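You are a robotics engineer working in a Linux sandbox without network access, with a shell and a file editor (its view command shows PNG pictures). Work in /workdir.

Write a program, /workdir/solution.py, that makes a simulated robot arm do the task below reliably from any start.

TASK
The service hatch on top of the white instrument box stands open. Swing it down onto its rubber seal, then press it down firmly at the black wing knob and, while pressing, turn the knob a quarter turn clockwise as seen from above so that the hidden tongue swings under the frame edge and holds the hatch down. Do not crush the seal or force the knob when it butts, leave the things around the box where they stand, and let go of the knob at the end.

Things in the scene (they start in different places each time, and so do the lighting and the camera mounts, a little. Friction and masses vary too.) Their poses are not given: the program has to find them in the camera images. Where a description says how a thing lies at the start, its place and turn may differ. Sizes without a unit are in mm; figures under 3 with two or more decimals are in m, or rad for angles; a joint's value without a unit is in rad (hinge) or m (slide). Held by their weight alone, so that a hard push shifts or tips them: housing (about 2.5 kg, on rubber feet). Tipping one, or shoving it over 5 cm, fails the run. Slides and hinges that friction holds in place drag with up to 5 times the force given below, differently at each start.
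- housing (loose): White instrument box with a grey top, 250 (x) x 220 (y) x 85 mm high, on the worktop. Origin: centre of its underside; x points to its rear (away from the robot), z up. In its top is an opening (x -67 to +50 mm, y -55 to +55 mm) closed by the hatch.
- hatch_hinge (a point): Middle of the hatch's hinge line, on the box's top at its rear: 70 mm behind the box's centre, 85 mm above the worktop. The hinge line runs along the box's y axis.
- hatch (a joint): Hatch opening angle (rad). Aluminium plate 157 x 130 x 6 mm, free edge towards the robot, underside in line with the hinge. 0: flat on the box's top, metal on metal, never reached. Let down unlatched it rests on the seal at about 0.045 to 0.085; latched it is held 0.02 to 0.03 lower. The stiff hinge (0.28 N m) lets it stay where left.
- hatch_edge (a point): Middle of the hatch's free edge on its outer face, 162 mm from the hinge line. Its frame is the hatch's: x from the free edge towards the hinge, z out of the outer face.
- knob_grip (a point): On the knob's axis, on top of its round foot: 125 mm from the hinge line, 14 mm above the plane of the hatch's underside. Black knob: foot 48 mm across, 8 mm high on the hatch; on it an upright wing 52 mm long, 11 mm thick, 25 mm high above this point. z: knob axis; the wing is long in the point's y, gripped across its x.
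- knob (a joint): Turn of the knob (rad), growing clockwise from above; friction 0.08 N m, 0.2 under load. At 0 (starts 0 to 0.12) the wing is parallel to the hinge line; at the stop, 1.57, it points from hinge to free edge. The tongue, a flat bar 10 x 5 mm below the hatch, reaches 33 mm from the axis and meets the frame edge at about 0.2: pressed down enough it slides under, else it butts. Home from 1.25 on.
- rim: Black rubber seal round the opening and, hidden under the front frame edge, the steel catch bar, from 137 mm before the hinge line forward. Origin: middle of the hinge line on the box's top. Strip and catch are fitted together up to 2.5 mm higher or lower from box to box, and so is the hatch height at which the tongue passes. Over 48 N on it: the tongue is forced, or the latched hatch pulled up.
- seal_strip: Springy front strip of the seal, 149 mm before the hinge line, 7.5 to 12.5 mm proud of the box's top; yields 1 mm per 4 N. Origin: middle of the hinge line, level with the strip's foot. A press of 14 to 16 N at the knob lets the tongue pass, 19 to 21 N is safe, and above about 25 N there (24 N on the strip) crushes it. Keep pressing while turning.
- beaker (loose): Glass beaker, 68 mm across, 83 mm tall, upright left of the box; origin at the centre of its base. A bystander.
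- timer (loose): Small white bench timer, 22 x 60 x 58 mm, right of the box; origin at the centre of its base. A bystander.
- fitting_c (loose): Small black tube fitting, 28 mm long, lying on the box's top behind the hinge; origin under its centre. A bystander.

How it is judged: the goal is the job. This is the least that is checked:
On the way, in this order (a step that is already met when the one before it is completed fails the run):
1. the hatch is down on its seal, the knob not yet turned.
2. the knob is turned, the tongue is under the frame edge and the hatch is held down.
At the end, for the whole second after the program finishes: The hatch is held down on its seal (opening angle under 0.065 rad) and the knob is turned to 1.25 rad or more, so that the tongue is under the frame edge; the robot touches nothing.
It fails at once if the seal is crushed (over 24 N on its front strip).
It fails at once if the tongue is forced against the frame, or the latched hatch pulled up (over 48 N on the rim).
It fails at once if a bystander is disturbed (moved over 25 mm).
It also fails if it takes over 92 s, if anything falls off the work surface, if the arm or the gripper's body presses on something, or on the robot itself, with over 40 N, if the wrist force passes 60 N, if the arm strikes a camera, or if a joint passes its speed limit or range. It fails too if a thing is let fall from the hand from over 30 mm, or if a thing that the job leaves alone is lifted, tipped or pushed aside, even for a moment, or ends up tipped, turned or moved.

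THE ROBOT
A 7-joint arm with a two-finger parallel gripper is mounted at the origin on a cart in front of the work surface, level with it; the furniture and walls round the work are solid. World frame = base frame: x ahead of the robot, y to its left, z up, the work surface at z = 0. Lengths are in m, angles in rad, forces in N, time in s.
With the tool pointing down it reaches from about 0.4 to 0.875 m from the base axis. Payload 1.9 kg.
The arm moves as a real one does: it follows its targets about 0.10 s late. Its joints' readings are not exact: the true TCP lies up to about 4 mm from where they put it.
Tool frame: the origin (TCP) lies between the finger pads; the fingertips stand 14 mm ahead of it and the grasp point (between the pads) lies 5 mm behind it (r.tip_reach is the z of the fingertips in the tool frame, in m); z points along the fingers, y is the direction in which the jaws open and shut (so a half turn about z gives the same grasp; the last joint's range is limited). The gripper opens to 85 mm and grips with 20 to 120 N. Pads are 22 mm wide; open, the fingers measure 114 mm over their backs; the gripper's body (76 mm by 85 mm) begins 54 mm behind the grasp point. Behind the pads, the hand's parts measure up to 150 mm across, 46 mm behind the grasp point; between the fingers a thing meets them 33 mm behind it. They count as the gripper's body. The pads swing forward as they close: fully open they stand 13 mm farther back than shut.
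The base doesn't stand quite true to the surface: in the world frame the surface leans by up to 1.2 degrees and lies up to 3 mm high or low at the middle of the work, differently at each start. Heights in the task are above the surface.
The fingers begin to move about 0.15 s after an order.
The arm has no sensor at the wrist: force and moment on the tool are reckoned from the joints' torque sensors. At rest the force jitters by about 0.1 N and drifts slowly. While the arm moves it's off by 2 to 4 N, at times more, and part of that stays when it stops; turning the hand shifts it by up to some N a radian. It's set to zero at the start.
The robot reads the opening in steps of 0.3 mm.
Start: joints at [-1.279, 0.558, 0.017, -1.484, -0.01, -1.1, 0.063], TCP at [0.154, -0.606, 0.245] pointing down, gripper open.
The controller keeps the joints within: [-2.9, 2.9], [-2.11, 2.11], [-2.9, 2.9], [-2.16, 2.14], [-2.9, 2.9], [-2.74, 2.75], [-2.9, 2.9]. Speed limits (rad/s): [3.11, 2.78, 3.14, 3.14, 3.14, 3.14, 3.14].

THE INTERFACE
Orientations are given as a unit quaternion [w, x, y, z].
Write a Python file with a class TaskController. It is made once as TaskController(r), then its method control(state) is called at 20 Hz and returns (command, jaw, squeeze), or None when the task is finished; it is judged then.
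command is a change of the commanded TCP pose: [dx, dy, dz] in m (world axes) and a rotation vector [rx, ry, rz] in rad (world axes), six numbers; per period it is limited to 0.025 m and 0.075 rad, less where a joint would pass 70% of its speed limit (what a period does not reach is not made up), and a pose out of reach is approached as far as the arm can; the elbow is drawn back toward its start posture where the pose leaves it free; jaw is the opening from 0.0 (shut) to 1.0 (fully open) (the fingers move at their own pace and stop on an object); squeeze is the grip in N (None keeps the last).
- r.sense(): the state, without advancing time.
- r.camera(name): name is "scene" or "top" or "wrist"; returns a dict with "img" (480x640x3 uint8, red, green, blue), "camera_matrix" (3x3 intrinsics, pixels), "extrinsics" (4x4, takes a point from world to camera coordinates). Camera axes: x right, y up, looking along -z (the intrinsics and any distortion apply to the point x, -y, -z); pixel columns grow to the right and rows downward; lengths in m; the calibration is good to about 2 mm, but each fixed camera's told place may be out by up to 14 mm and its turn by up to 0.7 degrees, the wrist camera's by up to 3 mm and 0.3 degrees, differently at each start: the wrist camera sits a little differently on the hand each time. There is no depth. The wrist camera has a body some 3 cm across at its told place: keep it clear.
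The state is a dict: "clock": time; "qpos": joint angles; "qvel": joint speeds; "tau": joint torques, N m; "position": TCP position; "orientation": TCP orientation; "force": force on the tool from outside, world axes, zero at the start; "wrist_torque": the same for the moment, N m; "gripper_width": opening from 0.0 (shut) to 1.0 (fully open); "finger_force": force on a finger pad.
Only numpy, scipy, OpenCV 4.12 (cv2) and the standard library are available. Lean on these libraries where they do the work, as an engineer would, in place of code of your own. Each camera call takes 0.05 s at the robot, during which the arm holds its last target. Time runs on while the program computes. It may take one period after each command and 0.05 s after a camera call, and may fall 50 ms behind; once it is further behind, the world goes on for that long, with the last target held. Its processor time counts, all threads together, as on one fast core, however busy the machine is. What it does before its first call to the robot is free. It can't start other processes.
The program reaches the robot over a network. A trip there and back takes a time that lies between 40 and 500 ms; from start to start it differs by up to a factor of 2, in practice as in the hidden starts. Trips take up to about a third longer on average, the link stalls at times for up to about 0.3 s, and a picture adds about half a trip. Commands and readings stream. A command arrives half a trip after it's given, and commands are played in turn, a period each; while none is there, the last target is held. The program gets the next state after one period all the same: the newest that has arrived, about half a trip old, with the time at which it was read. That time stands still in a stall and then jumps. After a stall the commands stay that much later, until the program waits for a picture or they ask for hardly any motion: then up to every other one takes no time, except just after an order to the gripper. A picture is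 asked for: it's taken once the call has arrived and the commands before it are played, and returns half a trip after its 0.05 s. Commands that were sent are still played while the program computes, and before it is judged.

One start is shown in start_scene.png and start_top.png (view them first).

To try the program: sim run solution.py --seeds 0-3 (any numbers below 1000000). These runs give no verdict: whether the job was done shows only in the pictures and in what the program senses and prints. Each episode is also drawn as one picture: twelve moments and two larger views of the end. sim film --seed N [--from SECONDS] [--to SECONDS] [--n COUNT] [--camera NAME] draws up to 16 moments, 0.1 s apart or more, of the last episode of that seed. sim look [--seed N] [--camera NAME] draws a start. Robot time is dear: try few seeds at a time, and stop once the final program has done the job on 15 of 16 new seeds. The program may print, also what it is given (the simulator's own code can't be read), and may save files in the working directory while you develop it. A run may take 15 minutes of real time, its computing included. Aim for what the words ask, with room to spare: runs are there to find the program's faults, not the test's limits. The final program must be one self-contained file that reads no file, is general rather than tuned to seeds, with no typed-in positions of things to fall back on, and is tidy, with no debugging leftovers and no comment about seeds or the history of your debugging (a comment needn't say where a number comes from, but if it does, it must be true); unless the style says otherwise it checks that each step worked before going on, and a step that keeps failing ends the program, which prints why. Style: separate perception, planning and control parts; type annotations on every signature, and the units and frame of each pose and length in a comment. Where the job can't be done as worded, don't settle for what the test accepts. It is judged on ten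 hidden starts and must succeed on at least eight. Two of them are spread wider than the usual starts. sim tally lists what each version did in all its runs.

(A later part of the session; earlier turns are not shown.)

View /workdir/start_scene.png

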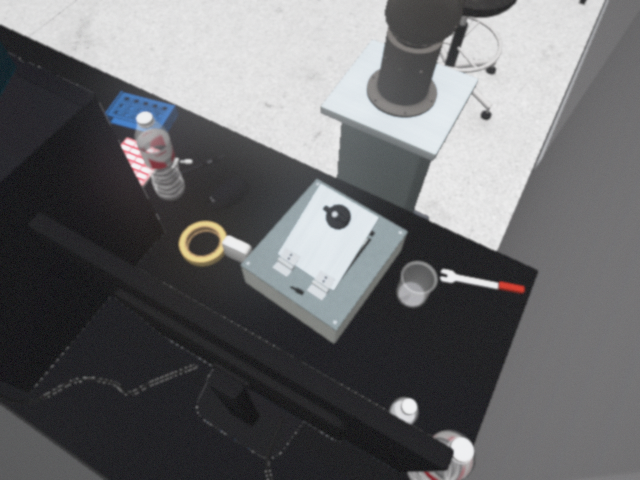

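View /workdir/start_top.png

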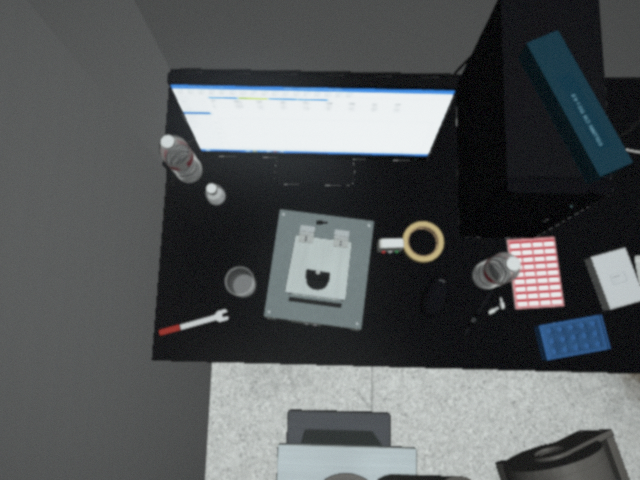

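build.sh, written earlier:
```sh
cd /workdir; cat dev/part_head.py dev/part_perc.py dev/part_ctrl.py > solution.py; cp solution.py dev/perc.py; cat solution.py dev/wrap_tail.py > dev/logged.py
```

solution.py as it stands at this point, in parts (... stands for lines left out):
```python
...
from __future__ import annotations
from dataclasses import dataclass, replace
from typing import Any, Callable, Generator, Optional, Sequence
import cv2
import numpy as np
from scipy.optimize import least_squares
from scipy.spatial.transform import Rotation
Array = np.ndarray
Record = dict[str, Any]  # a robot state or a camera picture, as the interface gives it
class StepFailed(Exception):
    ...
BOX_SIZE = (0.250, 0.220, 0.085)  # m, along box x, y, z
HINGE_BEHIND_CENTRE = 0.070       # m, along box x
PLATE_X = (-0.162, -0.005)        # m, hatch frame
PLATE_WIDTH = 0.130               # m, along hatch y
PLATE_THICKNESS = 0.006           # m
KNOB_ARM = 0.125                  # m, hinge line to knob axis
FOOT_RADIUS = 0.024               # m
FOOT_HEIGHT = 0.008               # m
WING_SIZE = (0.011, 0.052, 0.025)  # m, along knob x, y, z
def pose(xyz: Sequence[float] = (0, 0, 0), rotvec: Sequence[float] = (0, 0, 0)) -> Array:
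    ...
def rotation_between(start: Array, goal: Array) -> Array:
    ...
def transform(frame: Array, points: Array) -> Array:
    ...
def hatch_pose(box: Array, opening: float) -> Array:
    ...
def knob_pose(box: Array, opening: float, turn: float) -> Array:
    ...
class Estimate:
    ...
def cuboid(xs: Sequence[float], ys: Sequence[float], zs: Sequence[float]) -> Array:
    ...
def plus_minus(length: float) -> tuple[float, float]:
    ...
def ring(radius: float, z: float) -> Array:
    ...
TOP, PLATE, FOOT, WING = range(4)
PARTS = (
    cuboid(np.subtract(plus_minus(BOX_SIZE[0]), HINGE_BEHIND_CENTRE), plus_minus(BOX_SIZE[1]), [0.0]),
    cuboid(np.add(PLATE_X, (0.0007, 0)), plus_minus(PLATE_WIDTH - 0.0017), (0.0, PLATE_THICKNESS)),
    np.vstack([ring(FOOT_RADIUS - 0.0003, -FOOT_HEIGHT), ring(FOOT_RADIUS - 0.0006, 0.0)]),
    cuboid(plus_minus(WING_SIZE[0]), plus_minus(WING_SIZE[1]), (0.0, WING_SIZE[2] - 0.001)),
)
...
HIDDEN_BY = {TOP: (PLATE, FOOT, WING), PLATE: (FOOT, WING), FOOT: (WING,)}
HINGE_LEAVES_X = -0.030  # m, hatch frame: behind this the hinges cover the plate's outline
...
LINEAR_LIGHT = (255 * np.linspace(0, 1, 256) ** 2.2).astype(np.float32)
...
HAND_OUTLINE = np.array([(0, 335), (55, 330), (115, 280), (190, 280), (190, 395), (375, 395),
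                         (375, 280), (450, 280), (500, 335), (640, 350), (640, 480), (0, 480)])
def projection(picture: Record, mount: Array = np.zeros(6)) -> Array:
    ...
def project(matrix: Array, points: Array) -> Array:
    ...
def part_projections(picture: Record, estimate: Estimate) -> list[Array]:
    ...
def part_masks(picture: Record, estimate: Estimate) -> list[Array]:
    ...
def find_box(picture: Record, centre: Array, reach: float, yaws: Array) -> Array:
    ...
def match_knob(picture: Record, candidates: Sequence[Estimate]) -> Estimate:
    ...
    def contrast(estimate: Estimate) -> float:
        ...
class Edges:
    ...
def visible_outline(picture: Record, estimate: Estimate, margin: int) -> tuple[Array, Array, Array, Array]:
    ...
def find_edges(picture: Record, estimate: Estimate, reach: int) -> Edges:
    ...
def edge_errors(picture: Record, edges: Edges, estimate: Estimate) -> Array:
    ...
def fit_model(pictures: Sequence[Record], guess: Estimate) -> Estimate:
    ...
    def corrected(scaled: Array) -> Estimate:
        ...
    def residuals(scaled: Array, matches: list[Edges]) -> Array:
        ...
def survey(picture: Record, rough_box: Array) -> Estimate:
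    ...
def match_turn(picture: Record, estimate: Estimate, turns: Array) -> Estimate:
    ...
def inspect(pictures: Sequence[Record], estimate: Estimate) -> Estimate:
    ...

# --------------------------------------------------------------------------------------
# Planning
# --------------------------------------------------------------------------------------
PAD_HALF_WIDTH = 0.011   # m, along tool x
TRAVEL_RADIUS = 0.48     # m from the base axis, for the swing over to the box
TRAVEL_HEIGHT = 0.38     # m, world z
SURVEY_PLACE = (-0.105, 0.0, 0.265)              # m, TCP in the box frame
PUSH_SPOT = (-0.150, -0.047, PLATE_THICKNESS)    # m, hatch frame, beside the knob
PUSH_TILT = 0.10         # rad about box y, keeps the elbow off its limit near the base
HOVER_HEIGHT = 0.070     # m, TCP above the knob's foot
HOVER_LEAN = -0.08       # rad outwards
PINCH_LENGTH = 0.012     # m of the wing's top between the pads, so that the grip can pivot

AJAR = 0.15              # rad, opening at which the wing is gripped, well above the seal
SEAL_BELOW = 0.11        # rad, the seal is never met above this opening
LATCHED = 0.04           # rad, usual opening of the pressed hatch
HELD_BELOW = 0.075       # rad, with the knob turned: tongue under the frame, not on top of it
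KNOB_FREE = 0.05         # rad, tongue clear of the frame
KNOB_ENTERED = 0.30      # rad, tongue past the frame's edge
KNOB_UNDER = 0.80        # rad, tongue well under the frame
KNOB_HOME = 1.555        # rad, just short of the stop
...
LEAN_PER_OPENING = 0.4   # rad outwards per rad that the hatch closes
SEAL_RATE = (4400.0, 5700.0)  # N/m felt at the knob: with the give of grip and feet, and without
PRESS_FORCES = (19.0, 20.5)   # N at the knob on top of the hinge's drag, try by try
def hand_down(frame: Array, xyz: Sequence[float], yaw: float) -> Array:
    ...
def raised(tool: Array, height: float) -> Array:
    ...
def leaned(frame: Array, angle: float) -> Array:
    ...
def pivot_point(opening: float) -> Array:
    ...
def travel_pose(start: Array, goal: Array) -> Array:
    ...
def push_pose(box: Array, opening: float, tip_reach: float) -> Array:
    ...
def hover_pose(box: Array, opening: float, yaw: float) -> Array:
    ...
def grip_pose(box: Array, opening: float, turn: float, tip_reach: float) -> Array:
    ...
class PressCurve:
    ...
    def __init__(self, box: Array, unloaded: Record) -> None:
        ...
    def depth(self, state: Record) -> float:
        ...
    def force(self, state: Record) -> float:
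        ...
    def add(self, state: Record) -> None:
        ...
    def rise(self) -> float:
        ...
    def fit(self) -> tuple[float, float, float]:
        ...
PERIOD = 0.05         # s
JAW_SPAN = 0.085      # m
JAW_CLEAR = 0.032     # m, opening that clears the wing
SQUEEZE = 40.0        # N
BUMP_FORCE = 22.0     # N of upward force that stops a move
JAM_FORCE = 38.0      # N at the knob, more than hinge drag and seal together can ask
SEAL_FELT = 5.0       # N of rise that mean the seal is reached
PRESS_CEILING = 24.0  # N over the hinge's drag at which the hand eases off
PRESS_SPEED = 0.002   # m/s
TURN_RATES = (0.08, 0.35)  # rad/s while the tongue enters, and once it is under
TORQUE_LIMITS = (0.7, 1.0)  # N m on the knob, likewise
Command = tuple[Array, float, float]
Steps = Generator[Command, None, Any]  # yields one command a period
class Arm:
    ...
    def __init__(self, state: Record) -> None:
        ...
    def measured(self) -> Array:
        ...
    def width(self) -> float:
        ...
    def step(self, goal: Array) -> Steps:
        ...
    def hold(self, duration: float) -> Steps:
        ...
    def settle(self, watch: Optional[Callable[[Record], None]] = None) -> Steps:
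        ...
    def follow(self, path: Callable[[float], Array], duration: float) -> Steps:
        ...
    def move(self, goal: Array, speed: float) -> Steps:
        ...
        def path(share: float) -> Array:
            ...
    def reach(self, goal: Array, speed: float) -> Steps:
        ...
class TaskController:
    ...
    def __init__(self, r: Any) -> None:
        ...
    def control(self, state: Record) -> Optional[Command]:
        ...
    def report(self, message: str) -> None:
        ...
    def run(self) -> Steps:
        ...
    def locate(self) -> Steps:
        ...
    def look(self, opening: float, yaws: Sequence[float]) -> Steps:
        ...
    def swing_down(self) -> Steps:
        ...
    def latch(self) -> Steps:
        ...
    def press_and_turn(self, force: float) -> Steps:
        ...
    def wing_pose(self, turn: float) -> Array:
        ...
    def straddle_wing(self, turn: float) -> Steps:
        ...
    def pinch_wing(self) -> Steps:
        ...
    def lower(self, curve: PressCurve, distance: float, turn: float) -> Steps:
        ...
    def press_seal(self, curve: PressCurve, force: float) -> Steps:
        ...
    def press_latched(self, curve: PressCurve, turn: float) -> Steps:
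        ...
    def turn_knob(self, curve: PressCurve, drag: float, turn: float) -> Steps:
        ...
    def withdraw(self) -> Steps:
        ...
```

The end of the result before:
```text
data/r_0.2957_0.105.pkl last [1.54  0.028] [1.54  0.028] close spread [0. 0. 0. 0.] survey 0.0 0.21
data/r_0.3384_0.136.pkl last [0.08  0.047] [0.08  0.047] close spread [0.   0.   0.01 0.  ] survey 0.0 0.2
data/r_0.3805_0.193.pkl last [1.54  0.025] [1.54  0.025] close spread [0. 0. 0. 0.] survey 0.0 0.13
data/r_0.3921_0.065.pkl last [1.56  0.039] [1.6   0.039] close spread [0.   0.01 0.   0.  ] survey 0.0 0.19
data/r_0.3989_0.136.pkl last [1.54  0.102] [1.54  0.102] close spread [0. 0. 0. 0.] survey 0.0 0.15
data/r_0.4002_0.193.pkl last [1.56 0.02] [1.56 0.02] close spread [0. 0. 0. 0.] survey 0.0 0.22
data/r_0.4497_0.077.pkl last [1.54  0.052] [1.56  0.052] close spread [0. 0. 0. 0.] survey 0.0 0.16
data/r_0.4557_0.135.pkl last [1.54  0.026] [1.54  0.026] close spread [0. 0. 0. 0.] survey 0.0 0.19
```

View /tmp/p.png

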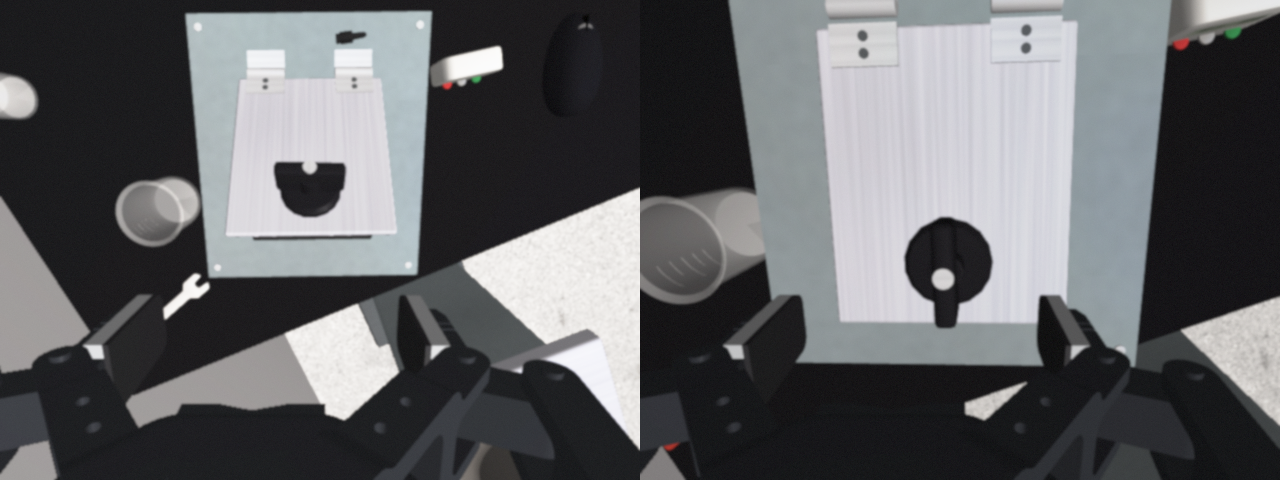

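```bash
cd /workdir; sed -i 's/SURVEY_PLACE = (-0.105, 0.0, 0.265) /SURVEY_PLACE = (-0.095, 0.0, 0.280) /' dev/part_ctrl.py; sh dev/build.sh; sed -n '/^# Planning/,$p' solution.py; awk 'length>112{print FILENAME": "FNR}' solution.py
```

```bash
cd /workdir; sed -n '1,/^# Planning/p' solution.py
```

```text
# Planning
# --------------------------------------------------------------------------------------
PAD_HALF_WIDTH = 0.011   # m, along tool x
TRAVEL_RADIUS = 0.48     # m from the base axis, for the swing over to the box
TRAVEL_HEIGHT = 0.38     # m, world z
SURVEY_PLACE = (-0.095, 0.0, 0.280)              # m, TCP in the box frame
PUSH_SPOT = (-0.150, -0.047, PLATE_THICKNESS)    # m, hatch frame, beside the knob
PUSH_TILT = 0.10         # rad about box y, keeps the elbow off its limit near the base
HOVER_HEIGHT = 0.070     # m, TCP above the knob's foot
HOVER_LEAN = -0.08       # rad outwards
PINCH_LENGTH = 0.012     # m of the wing's top between the pads, so that the grip can pivot

AJAR = 0.15              # rad, opening at which the wing is gripped, well above the seal
SEAL_BELOW = 0.11        # rad, the seal is never met above this opening
LATCHED = 0.04           # rad, usual opening of the pressed hatch
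HELD_BELOW = 0.075       # rad, with the knob turned: tongue under the frame, not on top of it
KNOB_FREE = 0.05         # rad, tongue clear of the frame
KNOB_ENTERED = 0.30      # rad, tongue past the frame's edge
KNOB_UNDER = 0.80        # rad, tongue well under the frame
KNOB_HOME = 1.555        # rad, just short of the stop

# A joint that reverses sticks and throws the TCP off by over 1 mm, more than the seal
# allows.  Leaning the hand outwards as it presses moves shoulder and elbow the same way
# as the clockwise turn does, so neither reverses while the seal is loaded.
LEAN_PER_OPENING = 0.4   # rad outwards per rad that the hatch closes

SEAL_RATE = (4400.0, 5700.0)  # N/m felt at the knob: with the give of grip and feet, and without
PRESS_FORCES = (19.0, 20.5)   # N at the knob on top of the hinge's drag, try by try


def hand_down(frame: Array, xyz: Sequence[float], yaw: float) -> Array:
    """World tool pose at `xyz` (m) in `frame`, pointing down its z, tool x at `yaw` (rad)."""
    return frame @ pose(xyz, (0, 0, yaw)) @ pose(rotvec=(np.pi, 0, 0))


def raised(tool: Array, height: float) -> Array:
    """World tool pose lifted by `height` (m) along world z."""
    return pose((0, 0, height)) @ tool


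def leaned(frame: Array, angle: float) -> Array:
    """World pose tipped about its own origin by `angle` (rad), its top away from the base."""
    axis = np.cross((0, 0, 1), frame[:3, 3])
    tipped = pose(rotvec=angle * axis / np.linalg.norm(axis)) @ frame
    tipped[:3, 3] = frame[:3, 3]
    return tipped


def pivot_point(opening: float) -> Array:
    """Middle (m, box frame) of the pinched part of the wing at a hatch opening (rad)."""
    return transform(knob_pose(np.eye(4), opening, 0), np.array([0, 0, WING_SIZE[2] - PINCH_LENGTH / 2]))


def travel_pose(start: Array, goal: Array) -> Array:
    """World tool pose half way round the base between two others, high and drawn in."""
    bearing = np.mean([np.arctan2(tool[1, 3], tool[0, 3]) for tool in (start, goal)])
    return hand_down(pose(rotvec=(0, 0, bearing)), (TRAVEL_RADIUS, 0, TRAVEL_HEIGHT), 0)


def push_pose(box: Array, opening: float, tip_reach: float) -> Array:
    """World tool pose with the shut fingertips' near edge on the plate at `opening` (rad)."""
    spot = transform(pose(rotvec=(0, opening, 0)), np.array(PUSH_SPOT))
    return hand_down(box @ pose(spot, (0, PUSH_TILT, 0)), (PAD_HALF_WIDTH, 0, tip_reach), 0)


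def hover_pose(box: Array, opening: float, yaw: float) -> Array:
    """World tool pose for a close look at the knob, tool x at `yaw` (rad) from box x."""
    foot = knob_pose(np.eye(4), opening, 0)[:3, 3]
    above = box @ pose(foot + (0, 0, HOVER_HEIGHT), (0, LATCHED, 0))
    return hand_down(leaned(above, HOVER_LEAN), (0, 0, 0), yaw)


def grip_pose(box: Array, opening: float, turn: float, tip_reach: float) -> Array:
    """World tool pose that holds the wing at a hatch opening and a knob turn (rad)."""
    pivot = leaned(box @ pose(pivot_point(opening), (0, LATCHED, 0)), LEAN_PER_OPENING * (LATCHED - opening))
    return hand_down(pivot, (0, 0, tip_reach - PINCH_LENGTH / 2), np.pi / 2 - turn)


class PressCurve:
    """Force against depth while the knob goes down: level hinge drag, then the seal's ramp.

    Hinge drag is unknown and fades at rest, so only samples taken on the way down are kept
    and the seal's load is reckoned from the bend in the curve.
    """

    def __init__(self, box: Array, unloaded: Record) -> None:
        """`box` is its world pose; `unloaded` a state in which the hand touches nothing."""
        self.zero = unloaded["force"]
        self.down = -box[:3, 2]  # world unit vector
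        pivot = pivot_point(LATCHED)
        # World vector that weighs a force by its moment about the hinge, as if at the knob.
        self.lever = box[:3, :3] @ np.array([pivot[2], 0, -pivot[0]]) / KNOB_ARM
        self.depths: list[float] = []  # m
        self.forces: list[float] = []  # N

    def depth(self, state: Record) -> float:
        """Place (m) of the TCP down the box's z axis, from an arbitrary zero."""
        return float(state["position"] @ self.down)

    def force(self, state: Record) -> float:
        """Press (N) at the knob."""
        return float((state["force"] - self.zero) @ self.lever)

    def add(self, state: Record) -> None:
        """Keep the state if it lies deeper than all before it."""
        if not self.depths or self.depth(state) > self.depths[-1] + 2e-5:
            self.depths.append(self.depth(state))
            self.forces.append(self.force(state))

    def rise(self) -> float:
        """How far (N) the newest force stands above that of a few millimetres earlier."""
        back = self.depths[-1] - np.array(self.depths)
        earlier = np.array(self.forces)[(back > 0.0015) & (back < 0.004)]
        return float(np.mean(self.forces[-2:]) - np.median(earlier)) if len(earlier) else 0.0

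    def fit(self) -> tuple[float, float, float]:
        """Drag level (N), depth of the seal's top (m) and its rate (N/m), from the last 7.5 mm.

        While the curve has no bend yet, the seal's top comes out at the newest depth.
        """
        depths, forces = np.array(self.depths), np.array(self.forces)
        recent = depths > depths[-1] - 0.0075
        tops, rates = (grid.ravel() for grid in np.meshgrid(depths[-1] - np.arange(0, 0.006, 5e-5),
                                                            np.linspace(*SEAL_RATE, 7)))
        drag = forces[recent] - rates[:, None] * np.maximum(depths[recent] - tops[:, None], 0)
        levels = np.median(drag, axis=1)
        best = np.argmin(np.abs(drag - levels[:, None]).mean(axis=1))
        return levels[best], tops[best], rates[best]


# --------------------------------------------------------------------------------------
# Control
# --------------------------------------------------------------------------------------
PERIOD = 0.05         # s
JAW_SPAN = 0.085      # m
JAW_CLEAR = 0.032     # m, opening that clears the wing
SQUEEZE = 40.0        # N
BUMP_FORCE = 22.0     # N of upward force that stops a move
JAM_FORCE = 38.0      # N at the knob, more than hinge drag and seal together can ask
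SEAL_FELT = 5.0       # N of rise that mean the seal is reached
PRESS_CEILING = 24.0  # N over the hinge's drag at which the hand eases off
PRESS_SPEED = 0.002   # m/s
TURN_RATES = (0.08, 0.35)  # rad/s while the tongue enters, and once it is under
TORQUE_LIMITS = (0.7, 1.0)  # N m on the knob, likewise

Command = tuple[Array, float, float]
Steps = Generator[Command, None, Any]  # yields one command a period


class Arm:
    """Streams tool poses and jaw openings to the robot."""

    def __init__(self, state: Record) -> None:
        self.state = state
        self.target = self.measured  # commanded world tool pose
        self.jaw = JAW_SPAN          # m, commanded opening

    @property
    def measured(self) -> Array:
        """Measured world tool pose."""
        turn = Rotation.from_quat(self.state["orientation"], scalar_first=True).as_rotvec()
        return pose(self.state["position"], turn)

    @property
    def width(self) -> float:
        """Measured opening of the jaws (m)."""
        return self.state["gripper_width"] * JAW_SPAN

    def step(self, goal: Array) -> Steps:
        """Command a nearby world tool pose for one period."""
        change = np.concatenate([goal[:3, 3] - self.target[:3, 3], rotation_between(self.target, goal)])
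        self.target = goal
        yield change, self.jaw / JAW_SPAN, SQUEEZE

    def hold(self, duration: float) -> Steps:
        """Keep the target for `duration` (s)."""
        for _ in range(round(duration / PERIOD)):
            yield from self.step(self.target)

    def settle(self, watch: Optional[Callable[[Record], None]] = None) -> Steps:
        """Wait until the commands under way are played and the TCP stands still."""
        seen = [self.state]
        for _ in range(50):
            yield from self.step(self.target)
            if watch:
                watch(self.state)
            if self.state["clock"] > seen[-1]["clock"]:
                seen.append(self.state)
            if len(seen) > 16 and np.linalg.norm(seen[-1]["position"] - seen[-5]["position"]) < 2e-4:
                return

    def follow(self, path: Callable[[float], Array], duration: float) -> Steps:
        """Run smoothly along world tool poses path(0) to path(1) in `duration` (s); stop at a bump."""
        count = int(np.ceil(max(duration, 0.4) / PERIOD))
        unloaded = self.state["force"][2]
        for share in np.arange(1, count + 1) / count:
            yield from self.step(path(share * share * (3 - 2 * share)))
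            if self.state["force"][2] - unloaded > BUMP_FORCE:
                raise StepFailed("the hand ran into something")

    def move(self, goal: Array, speed: float) -> Steps:
        """Go straight to a world tool pose at up to `speed` (m/s) and 0.9 rad/s."""
        start = self.target
        shift, turn = goal[:3, 3] - start[:3, 3], rotation_between(start, goal)

        def path(share: float) -> Array:
            between = pose(rotvec=share * turn) @ start
            between[:3, 3] = start[:3, 3] + share * shift
            return between

        yield from self.follow(path, 1.5 * max(np.linalg.norm(shift) / speed, np.linalg.norm(turn) / 0.9))

    def reach(self, goal: Array, speed: float) -> Steps:
        """Move to a world tool pose at up to `speed` (m/s), come to rest and check the arrival."""
        for _ in range(3):
            yield from self.move(goal, speed)
            yield from self.settle()
            if (np.linalg.norm(self.state["position"] - goal[:3, 3]) < 0.004
                    and np.linalg.norm(rotation_between(self.measured, goal)) < 0.03):
                return
            self.target = self.measured  # motion lost at a joint limit is not made up
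        raise StepFailed(f"the hand cannot reach {np.round(goal[:3, 3], 3)} m")


class TaskController:
    """Runs the job: find the box, swing the hatch down, press, turn, let go and check."""

    def __init__(self, r: Any) -> None:
        self.robot = r
        self.arm = Arm(r.sense())
        self.seen: Estimate  # newest estimate, set by locate()
        self.opening = 0.0   # rad, hatch opening commanded through the gripped wing
        self.idle_torque: dict[float, float] = {}  # N m about world z read unloaded, by hand yaw
        self.steps = self.run()

    def control(self, state: Record) -> Optional[Command]:
        """The next command, or None when the job has ended."""
        self.arm.state = state
        return next(self.steps, None)

    def report(self, message: str) -> None:
        """Print a message with the robot's time."""
        print(f"{self.arm.state['clock']:5.1f} s  {message}")

    def run(self) -> Steps:
        """The whole job; a step that keeps failing ends it."""
        try:
            yield from self.locate()
            yield from self.swing_down()
            yield from self.latch()
            self.report("done: the hatch is latched and the knob let go")
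        except StepFailed as failure:
            self.report(f"giving up: {failure}")
            yield from self.withdraw()

    def locate(self) -> Steps:
        """Find the box from the top camera, then measure it with the wrist camera."""
        for tries_left in (2, 1, 0):
            try:
                in_reach = np.array([0.6, 0.0])  # m, world x and y: middle of the arm's work area
                box = find_box(self.robot.camera("top"), in_reach, 0.4, np.radians(np.arange(-72, 73, 3)))
                view = hand_down(box, np.add(SURVEY_PLACE, (0, 0, 0.02 * (2 - tries_left))), 0)
                if np.linalg.norm(view[:3, 3] - self.arm.target[:3, 3]) > 0.2:
                    yield from self.arm.move(travel_pose(self.arm.target, view), 0.35)
                yield from self.arm.reach(view, 0.35)
                self.seen = survey(self.robot.camera("wrist"), box)
                self.report(f"hinge at {np.round(self.seen.box[:3, 3], 3)} m, "
                            f"hatch open {self.seen.opening:.2f} rad")
                return
            except StepFailed as failure:
                if not tries_left:
                    raise
                self.report(f"looking again: {failure}")
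                yield from self.arm.move(travel_pose(self.arm.target, self.arm.target), 0.35)

    def look(self, opening: float, yaws: Sequence[float]) -> Steps:
        """Measure hatch and knob from close by, with the hand at each of `yaws` (rad, box frame)."""
        self.arm.jaw = JAW_SPAN
        for tries_left in (1, 0):
            pictures = []
            for yaw in yaws:
                yield from self.arm.reach(hover_pose(self.seen.box, opening, yaw), 0.1)
                self.idle_torque[yaw] = self.arm.state["wrist_torque"][2]
                pictures.append(self.robot.camera("wrist"))
            try:
                self.seen = inspect(pictures, replace(self.seen, opening=opening))
                self.report(f"hatch at {self.seen.opening:.3f} rad, knob at {self.seen.turn:.2f} rad")
                return
            except StepFailed as failure:
                if not tries_left:
                    raise
                self.report(f"looking again: {failure}")

    def swing_down(self) -> Steps:
        """Push the hatch with the shut fingertips until it is just ajar."""
        for _ in range(3):
            box, start, tip = self.seen.box, self.seen.opening + 0.12, self.robot.tip_reach
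            self.arm.jaw = 0.0
            yield from self.arm.move(raised(push_pose(box, start, tip), 0.04), 0.25)
            yield from self.arm.move(push_pose(box, start, tip), 0.1)
            yield from self.arm.follow(lambda share: push_pose(box, start + share * (AJAR - start), tip),
                                       (start - AJAR) / 0.2)
            yield from self.arm.hold(0.3)
            yield from self.arm.move(raised(self.arm.target, 0.05), 0.1)
            yield from self.look(AJAR, (0.0, np.pi / 2))
            if self.seen.opening < AJAR + 0.05:
                return
        raise StepFailed("the hatch does not stay down")

    def latch(self) -> Steps:
        """Press and turn until the pictures show the knob home and the hatch held."""
        for force in PRESS_FORCES:
            try:
                yield from self.press_and_turn(force)
                yaws = (0.0,)
            except StepFailed as failure:
                self.report(f"letting go: {failure}")
                yaws = (0.0, np.pi / 2)
            yield from self.withdraw()
            yield from self.look(self.opening, yaws)
            if self.seen.turn > KNOB_HOME - 0.1 and self.seen.opening < HELD_BELOW:
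                return
        raise StepFailed("the hatch could not be latched")

    def press_and_turn(self, force: float) -> Steps:
        """One try at latching with a press of `force` (N), from however the knob was left."""
        entered = self.seen.turn > KNOB_ENTERED
        turn = self.seen.turn if entered else KNOB_FREE
        yield from self.straddle_wing(turn)
        curve = PressCurve(self.seen.box, self.arm.state)
        yield from self.pinch_wing()
        if entered and self.seen.opening < HELD_BELOW:
            drag = 0.0
            yield from self.press_latched(curve, turn)
        else:
            if entered or self.opening < SEAL_BELOW + 0.005:
                self.opening, turn = AJAR, KNOB_FREE
                yield from self.arm.move(self.wing_pose(turn), 0.008)
                yield from self.arm.settle()
            drag = yield from self.press_seal(curve, force)
        yield from self.turn_knob(curve, drag, turn)

    def wing_pose(self, turn: float) -> Array:
        """World tool pose on the wing at the commanded opening and a knob turn (rad)."""
        return grip_pose(self.seen.box, self.opening, turn, self.robot.tip_reach)

    def straddle_wing(self, turn: float) -> Steps:
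        """Bring the open pads beside the wing's top, set for a knob turn (rad)."""
        self.opening = self.seen.opening
        yield from self.arm.move(hover_pose(self.seen.box, self.opening, np.pi / 2 - turn), 0.1)
        self.arm.jaw = JAW_CLEAR
        yield from self.arm.reach(self.wing_pose(turn), 0.05)

    def pinch_wing(self) -> Steps:
        """Close the jaws gently and check that they hold the wing."""
        for jaw in np.linspace(JAW_CLEAR, 0.0, 24):
            self.arm.jaw = jaw
            yield from self.arm.hold(PERIOD)
        yield from self.arm.hold(0.6)
        if abs(self.arm.width - WING_SIZE[0]) > 0.004:
            raise StepFailed(f"the jaws closed to {1000 * self.arm.width:.1f} mm, not on the wing")

    def lower(self, curve: PressCurve, distance: float, turn: float) -> Steps:
        """Take the knob down by `distance` (m) in one period and note the force."""
        clock = self.arm.state["clock"]
        self.opening -= distance / KNOB_ARM
        yield from self.arm.step(self.wing_pose(turn))
        while self.arm.state["clock"] == clock:  # the link has stalled: do not press on blind
            yield from self.arm.hold(PERIOD)
        curve.add(self.arm.state)
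        if curve.force(self.arm.state) > JAM_FORCE:
            raise StepFailed("the hatch jams")

    def press_seal(self, curve: PressCurve, force: float) -> Steps:
        """Let the hatch down on its seal and load that with `force` (N); returns the hinge's drag (N)."""
        while self.opening > SEAL_BELOW or curve.rise() < SEAL_FELT:
            yield from self.lower(curve, PRESS_SPEED * PERIOD, KNOB_FREE)
            if self.opening < -0.01:
                raise StepFailed("no seal felt")
        for _ in range(8):
            yield from self.arm.settle(curve.add)
            drag, seal_top, rate = curve.fit()
            sunk = curve.depth(self.arm.state) - seal_top
            missing = force / rate - sunk
            if missing < 0.0002:
                self.report(f"pressed {1000 * sunk:.1f} mm past the seal's top: "
                            f"{rate * sunk:.1f} N on top of {drag:.1f} N drag")
                return drag
            stroke = min(missing, 0.003)
            count = int(np.ceil(stroke / (PRESS_SPEED * PERIOD)))
            for _ in range(count):
                yield from self.lower(curve, stroke / count, KNOB_FREE)
        raise StepFailed("the press does not build up")

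    def press_latched(self, curve: PressCurve, turn: float) -> Steps:
        """Take the load off a tongue that is already under, the knob at `turn` (rad)."""
        for _ in range(60):
            yield from self.lower(curve, 0.4 * PRESS_SPEED * PERIOD, turn)
            if curve.force(self.arm.state) > SEAL_FELT + 3.0:
                return
        raise StepFailed("the press does not build up")

    def turn_knob(self, curve: PressCurve, drag: float, turn: float) -> Steps:
        """Turn from `turn` (rad) to home at the present depth, slowly while the tongue enters.

        `drag` (N) is the part of the press that the hinge takes.
        """
        stages = (KNOB_ENTERED + 0.12, KNOB_UNDER)
        idle = (self.idle_torque[np.pi / 2], self.idle_torque[0.0])
        while turn < KNOB_HOME:
            turn = min(turn + np.interp(turn, stages, TURN_RATES) * PERIOD, KNOB_HOME)
            if curve.force(self.arm.state) - drag > PRESS_CEILING:
                self.opening += 0.5 * PRESS_SPEED * PERIOD / KNOB_ARM
            yield from self.arm.step(self.wing_pose(turn))
            torque = self.arm.state["wrist_torque"][2] - np.interp(turn, (0, np.pi / 2), idle)
            if torque > np.interp(turn, stages, TORQUE_LIMITS):
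                raise StepFailed(f"the knob butts at {turn:.2f} rad ({torque:.2f} N m)")

    def withdraw(self) -> Steps:
        """Open the jaws at once, before the stopping arm can sag, and lift the hand clear."""
        self.arm.jaw = max(self.arm.jaw, JAW_CLEAR)
        yield from self.arm.hold(0.4)
        yield from self.arm.move(raised(self.arm.target, 0.04), 0.08)
```

```text
"""Close the instrument box's service hatch and latch it with the wing knob.

Perception  fits a model of box, hatch and knob to the outlines in the pictures.
Planning    turns that estimate into hand poses and the press curve into a seal depth.
Control     streams the poses to the arm, watches the forces and checks every step.

Units are m, rad, N and s.  A pose is a 4x4 matrix that takes points from its own frame to
the world (robot base) frame, unless its comment names another frame.  Frames:
  box    origin in the middle of the hinge line, x to the box's rear, z up
  hatch  the box frame swung about its y axis by the opening angle
  knob   origin on the knob's axis on top of its foot, z along the axis, wing along y
  tool   origin at the TCP, z along the fingers, jaws along y
"""
from __future__ import annotations

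from dataclasses import dataclass, replace
from typing import Any, Callable, Generator, Optional, Sequence

import cv2
import numpy as np
from scipy.optimize import least_squares
from scipy.spatial.transform import Rotation

Array = np.ndarray
Record = dict[str, Any]  # a robot state or a camera picture, as the interface gives it


class StepFailed(Exception):
    """A step did not work; the message says why."""


# --------------------------------------------------------------------------------------
# Geometry of the box, from the task description
# --------------------------------------------------------------------------------------
BOX_SIZE = (0.250, 0.220, 0.085)  # m, along box x, y, z
HINGE_BEHIND_CENTRE = 0.070       # m, along box x
PLATE_X = (-0.162, -0.005)        # m, hatch frame
PLATE_WIDTH = 0.130               # m, along hatch y
PLATE_THICKNESS = 0.006           # m
KNOB_ARM = 0.125                  # m, hinge line to knob axis
FOOT_RADIUS = 0.024               # m
FOOT_HEIGHT = 0.008               # m
WING_SIZE = (0.011, 0.052, 0.025)  # m, along knob x, y, z


def pose(xyz: Sequence[float] = (0, 0, 0), rotvec: Sequence[float] = (0, 0, 0)) -> Array:
    """Pose from a position (m) and a rotation vector (rad), both in the parent frame."""
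    matrix = np.eye(4)
    matrix[:3, :3] = cv2.Rodrigues(np.asarray(rotvec, float))[0]
    matrix[:3, 3] = xyz
    return matrix


def rotation_between(start: Array, goal: Array) -> Array:
    """Rotation vector (rad, world axes) that turns pose `start` into pose `goal`."""
    return Rotation.from_matrix(goal[:3, :3] @ start[:3, :3].T).as_rotvec()


def transform(frame: Array, points: Array) -> Array:
    """Points (m) given in `frame`, expressed in its parent frame."""
    return points @ frame[:3, :3].T + frame[:3, 3]


def hatch_pose(box: Array, opening: float) -> Array:
    """World pose of the hatch at an opening angle (rad)."""
    return box @ pose(rotvec=(0, opening, 0))


def knob_pose(box: Array, opening: float, turn: float) -> Array:
    """World pose of the knob at an opening angle and a clockwise turn (rad)."""
    on_hatch = pose((-KNOB_ARM, 0, PLATE_THICKNESS + FOOT_HEIGHT), (0, 0, -turn))
    return hatch_pose(box, opening) @ on_hatch


# --------------------------------------------------------------------------------------
# Perception
# --------------------------------------------------------------------------------------
@dataclass(frozen=True)
class Estimate:
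    """What the pictures say about the box."""
    box: Array      # world pose of the box frame
    opening: float  # rad, hatch
    turn: float     # rad, knob, clockwise from above
    mount: Array    # correction to the wrist camera's told pose, camera axes: 3 m, 3 rad


def cuboid(xs: Sequence[float], ys: Sequence[float], zs: Sequence[float]) -> Array:
    """Corners (m) of an axis-aligned block."""
    return np.array([(x, y, z) for x in xs for y in ys for z in zs])


def plus_minus(length: float) -> tuple[float, float]:
    """Ends (m) of a centred span."""
    return -length / 2, length / 2


def ring(radius: float, z: float) -> Array:
    """Points (m) on a circle about the z axis."""
    angles = np.linspace(0, 2 * np.pi, 36, endpoint=False)
    return np.column_stack([radius * np.cos(angles), radius * np.sin(angles), np.full(len(angles), z)])


# Corners (m) of the convex parts, each in its own frame: box, hatch, knob, knob.
# Plate and knob look a little smaller than their sizes in the pictures, hence the insets (m).
TOP, PLATE, FOOT, WING = range(4)
PARTS = (
    cuboid(np.subtract(plus_minus(BOX_SIZE[0]), HINGE_BEHIND_CENTRE), plus_minus(BOX_SIZE[1]), [0.0]),
    cuboid(np.add(PLATE_X, (0.0007, 0)), plus_minus(PLATE_WIDTH - 0.0017), (0.0, PLATE_THICKNESS)),
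    np.vstack([ring(FOOT_RADIUS - 0.0003, -FOOT_HEIGHT), ring(FOOT_RADIUS - 0.0006, 0.0)]),
    cuboid(plus_minus(WING_SIZE[0]), plus_minus(WING_SIZE[1]), (0.0, WING_SIZE[2] - 0.001)),
)
# The parts whose outlines are fitted, and what can hide them.
HIDDEN_BY = {TOP: (PLATE, FOOT, WING), PLATE: (FOOT, WING), FOOT: (WING,)}
HINGE_LEAVES_X = -0.030  # m, hatch frame: behind this the hinges cover the plate's outline
# Undoes the camera's gamma, which shifts blurred edges towards their dark side.
LINEAR_LIGHT = (255 * np.linspace(0, 1, 256) ** 2.2).astype(np.float32)
# Pixels (column, row) of the wrist picture that the open hand covers, with a margin.
HAND_OUTLINE = np.array([(0, 335), (55, 330), (115, 280), (190, 280), (190, 395), (375, 395),
                         (375, 280), (450, 280), (500, 335), (640, 350), (640, 480), (0, 480)])


def projection(picture: Record, mount: Array = np.zeros(6)) -> Array:
    """3x4 matrix from world points (m) to pixels."""
    to_camera = np.diag([1.0, -1.0, -1.0, 1.0]) @ pose(mount[:3], mount[3:]) @ picture["extrinsics"]
    return picture["camera_matrix"] @ to_camera[:3]


def project(matrix: Array, points: Array) -> Array:
    """Pixels of points (m) under a 3x4 projection."""
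    image = points @ matrix[:, :3].T + matrix[:, 3]
    return image[:, :2] / image[:, 2:]


def part_projections(picture: Record, estimate: Estimate) -> list[Array]:
    """For each part, the 3x4 matrix from its own frame to pixels."""
    camera = projection(picture, estimate.mount)
    knob = camera @ knob_pose(estimate.box, estimate.opening, estimate.turn)
    return [camera @ estimate.box, camera @ hatch_pose(estimate.box, estimate.opening), knob, knob]


def part_masks(picture: Record, estimate: Estimate) -> list[Array]:
    """For each part, the pixels inside its outline."""
    masks = []
    for corners, matrix in zip(PARTS, part_projections(picture, estimate)):
        hull = cv2.convexHull(np.round(project(matrix, corners) * 16).astype(np.int32))
        masks.append(cv2.fillConvexPoly(np.zeros(picture["img"].shape[:2], np.uint8), hull, 1, shift=4))
    return masks


def find_box(picture: Record, centre: Array, reach: float, yaws: Array) -> Array:
    """Rough world pose of the box: the best bright rectangle on the dark worktop.

    The search covers `reach` (m) round `centre` (world x, y in m) and the given yaws (rad).
    """
    cell, border = 0.004, 50  # m per cell of the plan view; half-size of the template in cells
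    cells = 2 * (round(reach / cell) + border) + 1
    corner = np.asarray(centre[:2]) - cell * (cells // 2)
    plan_to_world = np.array([[cell, 0, corner[0]], [0, cell, corner[1]], [0, 0, BOX_SIZE[2]], [0, 0, 1]])
    grey = cv2.cvtColor(picture["img"], cv2.COLOR_RGB2GRAY)
    plan = cv2.warpPerspective(grey, projection(picture) @ plan_to_world, (cells, cells),
                               flags=cv2.WARP_INVERSE_MAP | cv2.INTER_LINEAR)
    worktop = np.percentile(plan[plan > 0], 15)
    bright = np.clip((plan - worktop - 15) / 35, 0, 1).astype(np.float32)
    x, y = np.meshgrid(*[cell * np.arange(-border, border + 1)] * 2)
    candidates = []
    for yaw in yaws:
        outside = np.maximum(np.abs(x * np.cos(yaw) + y * np.sin(yaw)) - BOX_SIZE[0] / 2,
                             np.abs(y * np.cos(yaw) - x * np.sin(yaw)) - BOX_SIZE[1] / 2)
        inner, outer = (outside < 0) & (outside > -0.03), (outside > 0) & (outside < 0.02)
        template = (inner / inner.sum() - outer / outer.sum()).astype(np.float32)
        _, score, _, place = cv2.minMaxLoc(cv2.matchTemplate(bright, template, cv2.TM_CCORR))
        candidates.append((score, yaw, place))
    score, yaw, place = max(candidates)
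    if score < 0.45:
        raise StepFailed(f"no box in the picture (best match {score:.2f})")
    middle = corner + cell * (np.array(place) + border)
    return pose((*middle, BOX_SIZE[2]), (0, 0, yaw)) @ pose((HINGE_BEHIND_CENTRE, 0, 0))


def match_knob(picture: Record, candidates: Sequence[Estimate]) -> Estimate:
    """The candidate whose knob lies best on a dark patch with a bright surround."""
    grey = cv2.cvtColor(picture["img"], cv2.COLOR_RGB2GRAY)

    def contrast(estimate: Estimate) -> float:
        masks = part_masks(picture, estimate)
        knob = masks[FOOT] | masks[WING]
        surround = cv2.dilate(knob, np.ones((15, 15), np.uint8)) - knob
        return cv2.mean(grey, surround)[0] - cv2.mean(grey, knob)[0]

    return max(candidates, key=contrast)


@dataclass(frozen=True)
class Edges:
    """Outline points of the model, paired with the edges found in one picture."""
    part: Array    # index into PARTS
    point: Array   # m, in the part's own frame
    normal: Array  # outward unit normal in the picture
    pixel: Array   # where the edge was found
    expected: int  # number of visible outline points that were searched


def visible_outline(picture: Record, estimate: Estimate, margin: int) -> tuple[Array, Array, Array, Array]:
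    """Part, point (m, part frame), pixel and normal of outline samples `margin` pixels clear of cover."""
    masks = part_masks(picture, estimate)
    height, width = masks[0].shape
    blocked = cv2.fillPoly(np.zeros_like(masks[0]), [HAND_OUTLINE], 1)
    cv2.rectangle(blocked, (0, 0), (width - 1, height - 1), 1, 2 * margin)
    samples = []
    for part, matrix in zip(HIDDEN_BY, part_projections(picture, estimate)):
        corners = project(matrix, PARTS[part])
        hull = cv2.convexHull(corners.astype(np.float32), returnPoints=False).ravel()
        points, normals = [], []
        for a, b in zip(hull, np.roll(hull, -1)):
            side = corners[b] - corners[a]
            length = np.linalg.norm(side)
            count = round(length / (4 if part == FOOT else 8))
            shares = (np.arange(count)[:, None] + 0.5) / max(count, 1)
            points += list(PARTS[part][a] + shares * (PARTS[part][b] - PARTS[part][a]))
            normals += [np.array([side[1], -side[0]]) / length] * count
        points, normals = np.reshape(points, (-1, 3)), np.reshape(normals, (-1, 2))
        pixels = project(matrix, points)
        cover = np.max([masks[other] for other in HIDDEN_BY[part]], axis=0)
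        cover = cv2.dilate(cover, np.ones((7, 7), np.uint8)) | blocked
        columns, rows = np.clip(np.round(pixels), 0, (width - 1, height - 1)).astype(int).T
        keep = cover[rows, columns] == 0
        if part == PLATE:
            keep &= points[:, 0] < HINGE_LEAVES_X
        samples.append((np.full(keep.sum(), part), points[keep], pixels[keep], normals[keep]))
    return tuple(np.concatenate(column) for column in zip(*samples))


def find_edges(picture: Record, estimate: Estimate, reach: int) -> Edges:
    """The strongest edge within `reach` pixels across each visible outline point."""
    part, point, pixel, normal = visible_outline(picture, estimate, reach + 2)
    if len(part) < 30:
        raise StepFailed("the box is out of the wrist camera's view")
    steps = np.arange(-reach - 2, reach + 3)
    rays = (pixel[:, None] + steps[None, :, None] * normal[:, None]).astype(np.float32)
    smooth = cv2.GaussianBlur(cv2.LUT(picture["img"], LINEAR_LIGHT), (0, 0), 0.8)
    profile = cv2.remap(smooth, rays, None, cv2.INTER_LINEAR)
    slope = (profile[:, 2:] - profile[:, :-2]) / 2
    brighter_outside = slope.mean(axis=2)
    strength = np.select([part[:, None] == TOP, part[:, None] == PLATE],
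                         [-brighter_outside, np.linalg.norm(slope, axis=2) / np.sqrt(3)], brighter_outside)
    peak = 1 + np.argmax(strength[:, 1:-1], axis=1)
    before, top, after = (strength[np.arange(len(peak)), peak + shift] for shift in (-1, 0, 1))
    found = (top > np.where(part == PLATE, 2.5, 8.0)) & (top >= before) & (top >= after)
    offset = steps[peak + 1] + 0.5 * (before - after) / np.minimum(before - 2 * top + after, -1e-6)
    edge = pixel + offset[:, None] * normal
    return Edges(part[found], point[found], normal[found], edge[found], len(part))


def edge_errors(picture: Record, edges: Edges, estimate: Estimate) -> Array:
    """Distances (pixels) from the model's outline to the edges found."""
    matrices = np.array(part_projections(picture, estimate))[edges.part]
    image = np.einsum("nij,nj->ni", matrices[:, :, :3], edges.point) + matrices[:, :, 3]
    return np.sum((image[:, :2] / image[:, 2:] - edges.pixel) * edges.normal, axis=1)


def fit_model(pictures: Sequence[Record], guess: Estimate) -> Estimate:
    """Refine box pose, hatch opening and camera mount on wrist pictures of one unchanged scene.

    Pictures taken with the hand turned differently tell the mount's error from the box's place.
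    """
    # Expected size (m or rad) of each correction: box shift and turn, opening, mount.
    spread = np.array([0.01] * 3 + [0.01, 0.01, 0.05] + [0.2] + [0.001] * 3 + [0.002] * 3)

    def corrected(scaled: Array) -> Estimate:
        change = scaled * spread
        return Estimate(guess.box @ pose(change[:3], change[3:6]), guess.opening + change[6],
                        guess.turn, guess.mount + change[7:])

    def residuals(scaled: Array, matches: list[Edges]) -> Array:
        estimate = corrected(scaled)
        errors = [edge_errors(picture, edges, estimate) for picture, edges in zip(pictures, matches)]
        return np.concatenate(errors + [0.3 * scaled[:7], 0.3 * estimate.mount / spread[7:]])

    solution = np.zeros(len(spread))
    for reach in (12, 6, 3):  # pixels
        matches = [find_edges(picture, corrected(solution), reach) for picture in pictures]
        solution = least_squares(residuals, solution, args=(matches,), loss="soft_l1",
                                 f_scale=reach / 8, max_nfev=12, ftol=1e-4).x
    estimate = corrected(solution)
    for picture, edges in zip(pictures, matches):
        close = np.abs(edge_errors(picture, edges, estimate)) < 1.5
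        if close.sum() < 0.5 * edges.expected or np.sum(close & (edges.part == FOOT)) < 8:
            raise StepFailed(f"the model fits only {close.sum()} of {edges.expected} outline points")
    return estimate


def survey(picture: Record, rough_box: Array) -> Estimate:
    """First estimate, from a wrist picture of the whole box and its rough world pose."""
    centre = transform(rough_box, np.array([-HINGE_BEHIND_CENTRE, 0, 0]))
    yaw = np.arctan2(rough_box[1, 0], rough_box[0, 0])
    box = find_box(picture, centre, 0.06, yaw + np.radians(np.arange(-6, 6.1, 1.5)))
    guesses = [Estimate(box, opening, 0.06, np.zeros(6)) for opening in np.arange(0.05, 1.45, 0.025)]
    return fit_model([picture], match_knob(picture, guesses))


def match_turn(picture: Record, estimate: Estimate, turns: Array) -> Estimate:
    """The estimate with whichever of the knob turns (rad) suits the picture best."""
    return match_knob(picture, [replace(estimate, turn=turn) for turn in turns])


def inspect(pictures: Sequence[Record], estimate: Estimate) -> Estimate:
    """New estimate from close wrist pictures, after hatch or knob have been moved."""
    for _ in range(2):  # the wing is only found for sure once the foot is in place
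        estimate = fit_model(pictures, match_turn(pictures[0], estimate, np.arange(0, 1.65, 0.1)))
    return match_turn(pictures[0], estimate, estimate.turn + np.arange(-0.14, 0.15, 0.02))


# --------------------------------------------------------------------------------------
# Planning
```

```bash
cd /workdir; python3 - <<'E'
def sub(s,a,b):
    assert s.count(a)==1,a
    return s.replace(a,b)
s=open('dev/part_perc.py').read()
s=sub(s,"def inspect(","def refine(")
open('dev/part_perc.py','w').write(s)
s=open('dev/part_ctrl.py').read()
s=sub(s,"= inspect(","= refine(")
a=s.index("        for tries_left in (2, 1, 0):"); b=s.index("    def look(")
s=s[:a]+'''        work_area = np.array([0.6, 0.0])  # m, world x and y: middle of the arm's reach ahead
        box = find_box(self.robot.camera("top"), work_area, 0.4, np.radians(np.arange(-72, 73, 3)))
        view = hand_down(box, SURVEY_PLACE, 0)
        yield from self.arm.move(travel_pose(self.arm.target, view), 0.35)
        for tries_left in (2, 1, 0):
            yield from self.arm.reach(view, 0.35)
            try:
                self.seen = survey(self.robot.camera("wrist"), box)
                self.report(f"hinge at {np.round(self.seen.box[:3, 3], 3)} m, "
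                            f"hatch open {self.seen.opening:.2f} rad")
                return
            except StepFailed as failure:
                if not tries_left:
                    raise
                self.report(f"looking again from higher up: {failure}")
                view = raised(view, 0.03)

'''+s[b:]
s=sub(s,'''        for _ in range(3):
            yield from self.move(goal, speed)
            yield from self.settle()
            if (np.linalg.norm(self.state["position"] - goal[:3, 3]) < 0.004
                    and np.linalg.norm(rotation_between(self.measured, goal)) < 0.03):
                return
''','''        for _ in range(2):
            yield from self.move(goal, speed)
            for _ in range(3):  # a sticking joint catches up by itself
                yield from self.settle()
                if (np.linalg.norm(self.state["position"] - goal[:3, 3]) < 0.004
                        and np.linalg.norm(rotation_between(self.measured, goal)) < 0.03):
                    return
''')
s=sub(s,"# rad, hatch opening commanded through the gripped wing","# rad, hatch opening commanded through the gripped wing")
s=sub(s,"# N m about world z read unloaded, by hand yaw","# N m about world z, unloaded, by hand yaw (rad)")
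s=sub(s,"(KNOB_ENTERED + 0.12, KNOB_UNDER)","(KNOB_ENTERED + 0.12, KNOB_UNDER)  # rad; a butt takes some more turn to be felt")
open('dev/part_ctrl.py','w').write(s)
E
sh dev/build.sh; sim run solution.py --seeds 200-203
```

```text
seed 200: ran (49.56 s, 0.11 s of it while the program computed)
  peaks (forces smoothed over 0.04 s; joint_speed as a share of its limit): {'wrist_N': 25.73, 'joint_speed': 0.25}
  printed:
      5.1 s  hinge at [0.654 0.061 0.089] m, hatch open 0.42 rad
     18.1 s  hatch at 0.151 rad, knob at 0.04 rad
     35.4 s  pressed 4.5 mm past the seal's top: 19.8 N on top of 5.3 N drag
     47.6 s  hatch at 0.039 rad, knob at 1.56 rad
     47.6 s  done: the hatch is latched and the knob let go
seed 201: ran (49.08 s, 0.15 s of it while the program computed)
  peaks (forces smoothed over 0.04 s; joint_speed as a share of its limit): {'wrist_N': 27.06, 'joint_speed': 0.25}
  printed:
      5.1 s  hinge at [0.631 0.099 0.085] m, hatch open 0.40 rad
     18.1 s  hatch at 0.148 rad, knob at 0.00 rad
     35.4 s  pressed 4.5 mm past the seal's top: 20.0 N on top of 6.4 N drag
     47.4 s  hatch at 0.026 rad, knob at 1.56 rad
     47.4 s  done: the hatch is latched and the knob let go
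seed 202: ran (47.64 s, 0.17 s of it while the program computed)
  peaks (forces smoothed over 0.04 s; joint_speed as a share of its limit): {'wrist_N': 26.23, 'joint_speed': 0.25}
  printed:
      4.8 s  hinge at [0.599 0.045 0.084] m, hatch open 0.41 rad
     17.8 s  hatch at 0.143 rad, knob at 0.06 rad
     33.6 s  pressed 4.4 mm past the seal's top: 20.1 N on top of 7.0 N drag
     45.8 s  hatch at 0.046 rad, knob at 1.58 rad
     45.8 s  done: the hatch is latched and the knob let go
seed 203: ran (47.65 s, 0.24 s of it while the program computed)
  peaks (forces smoothed over 0.04 s; joint_speed as a share of its limit): {'wrist_N': 26.92, 'joint_speed': 0.25}
  printed:
      4.9 s  hinge at [0.623 0.061 0.087] m, hatch open 0.52 rad
     17.6 s  hatch at 0.140 rad, knob at 0.02 rad
     33.6 s  pressed 4.5 mm past the seal's top: 20.6 N on top of 7.2 N drag
     45.8 s  hatch at 0.044 rad, knob at 1.56 rad
     45.8 s  done: the hatch is latched and the knob let go
seed 200 drawn, picture: /workdir/pics/film_17_200.png
seed 201 drawn, picture: /workdir/pics/film_17_201.png
seed 202 drawn, picture: /workdir/pics/film_17_202.png
seed 203 drawn, picture: /workdir/pics/film_17_203.png
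4 run
```

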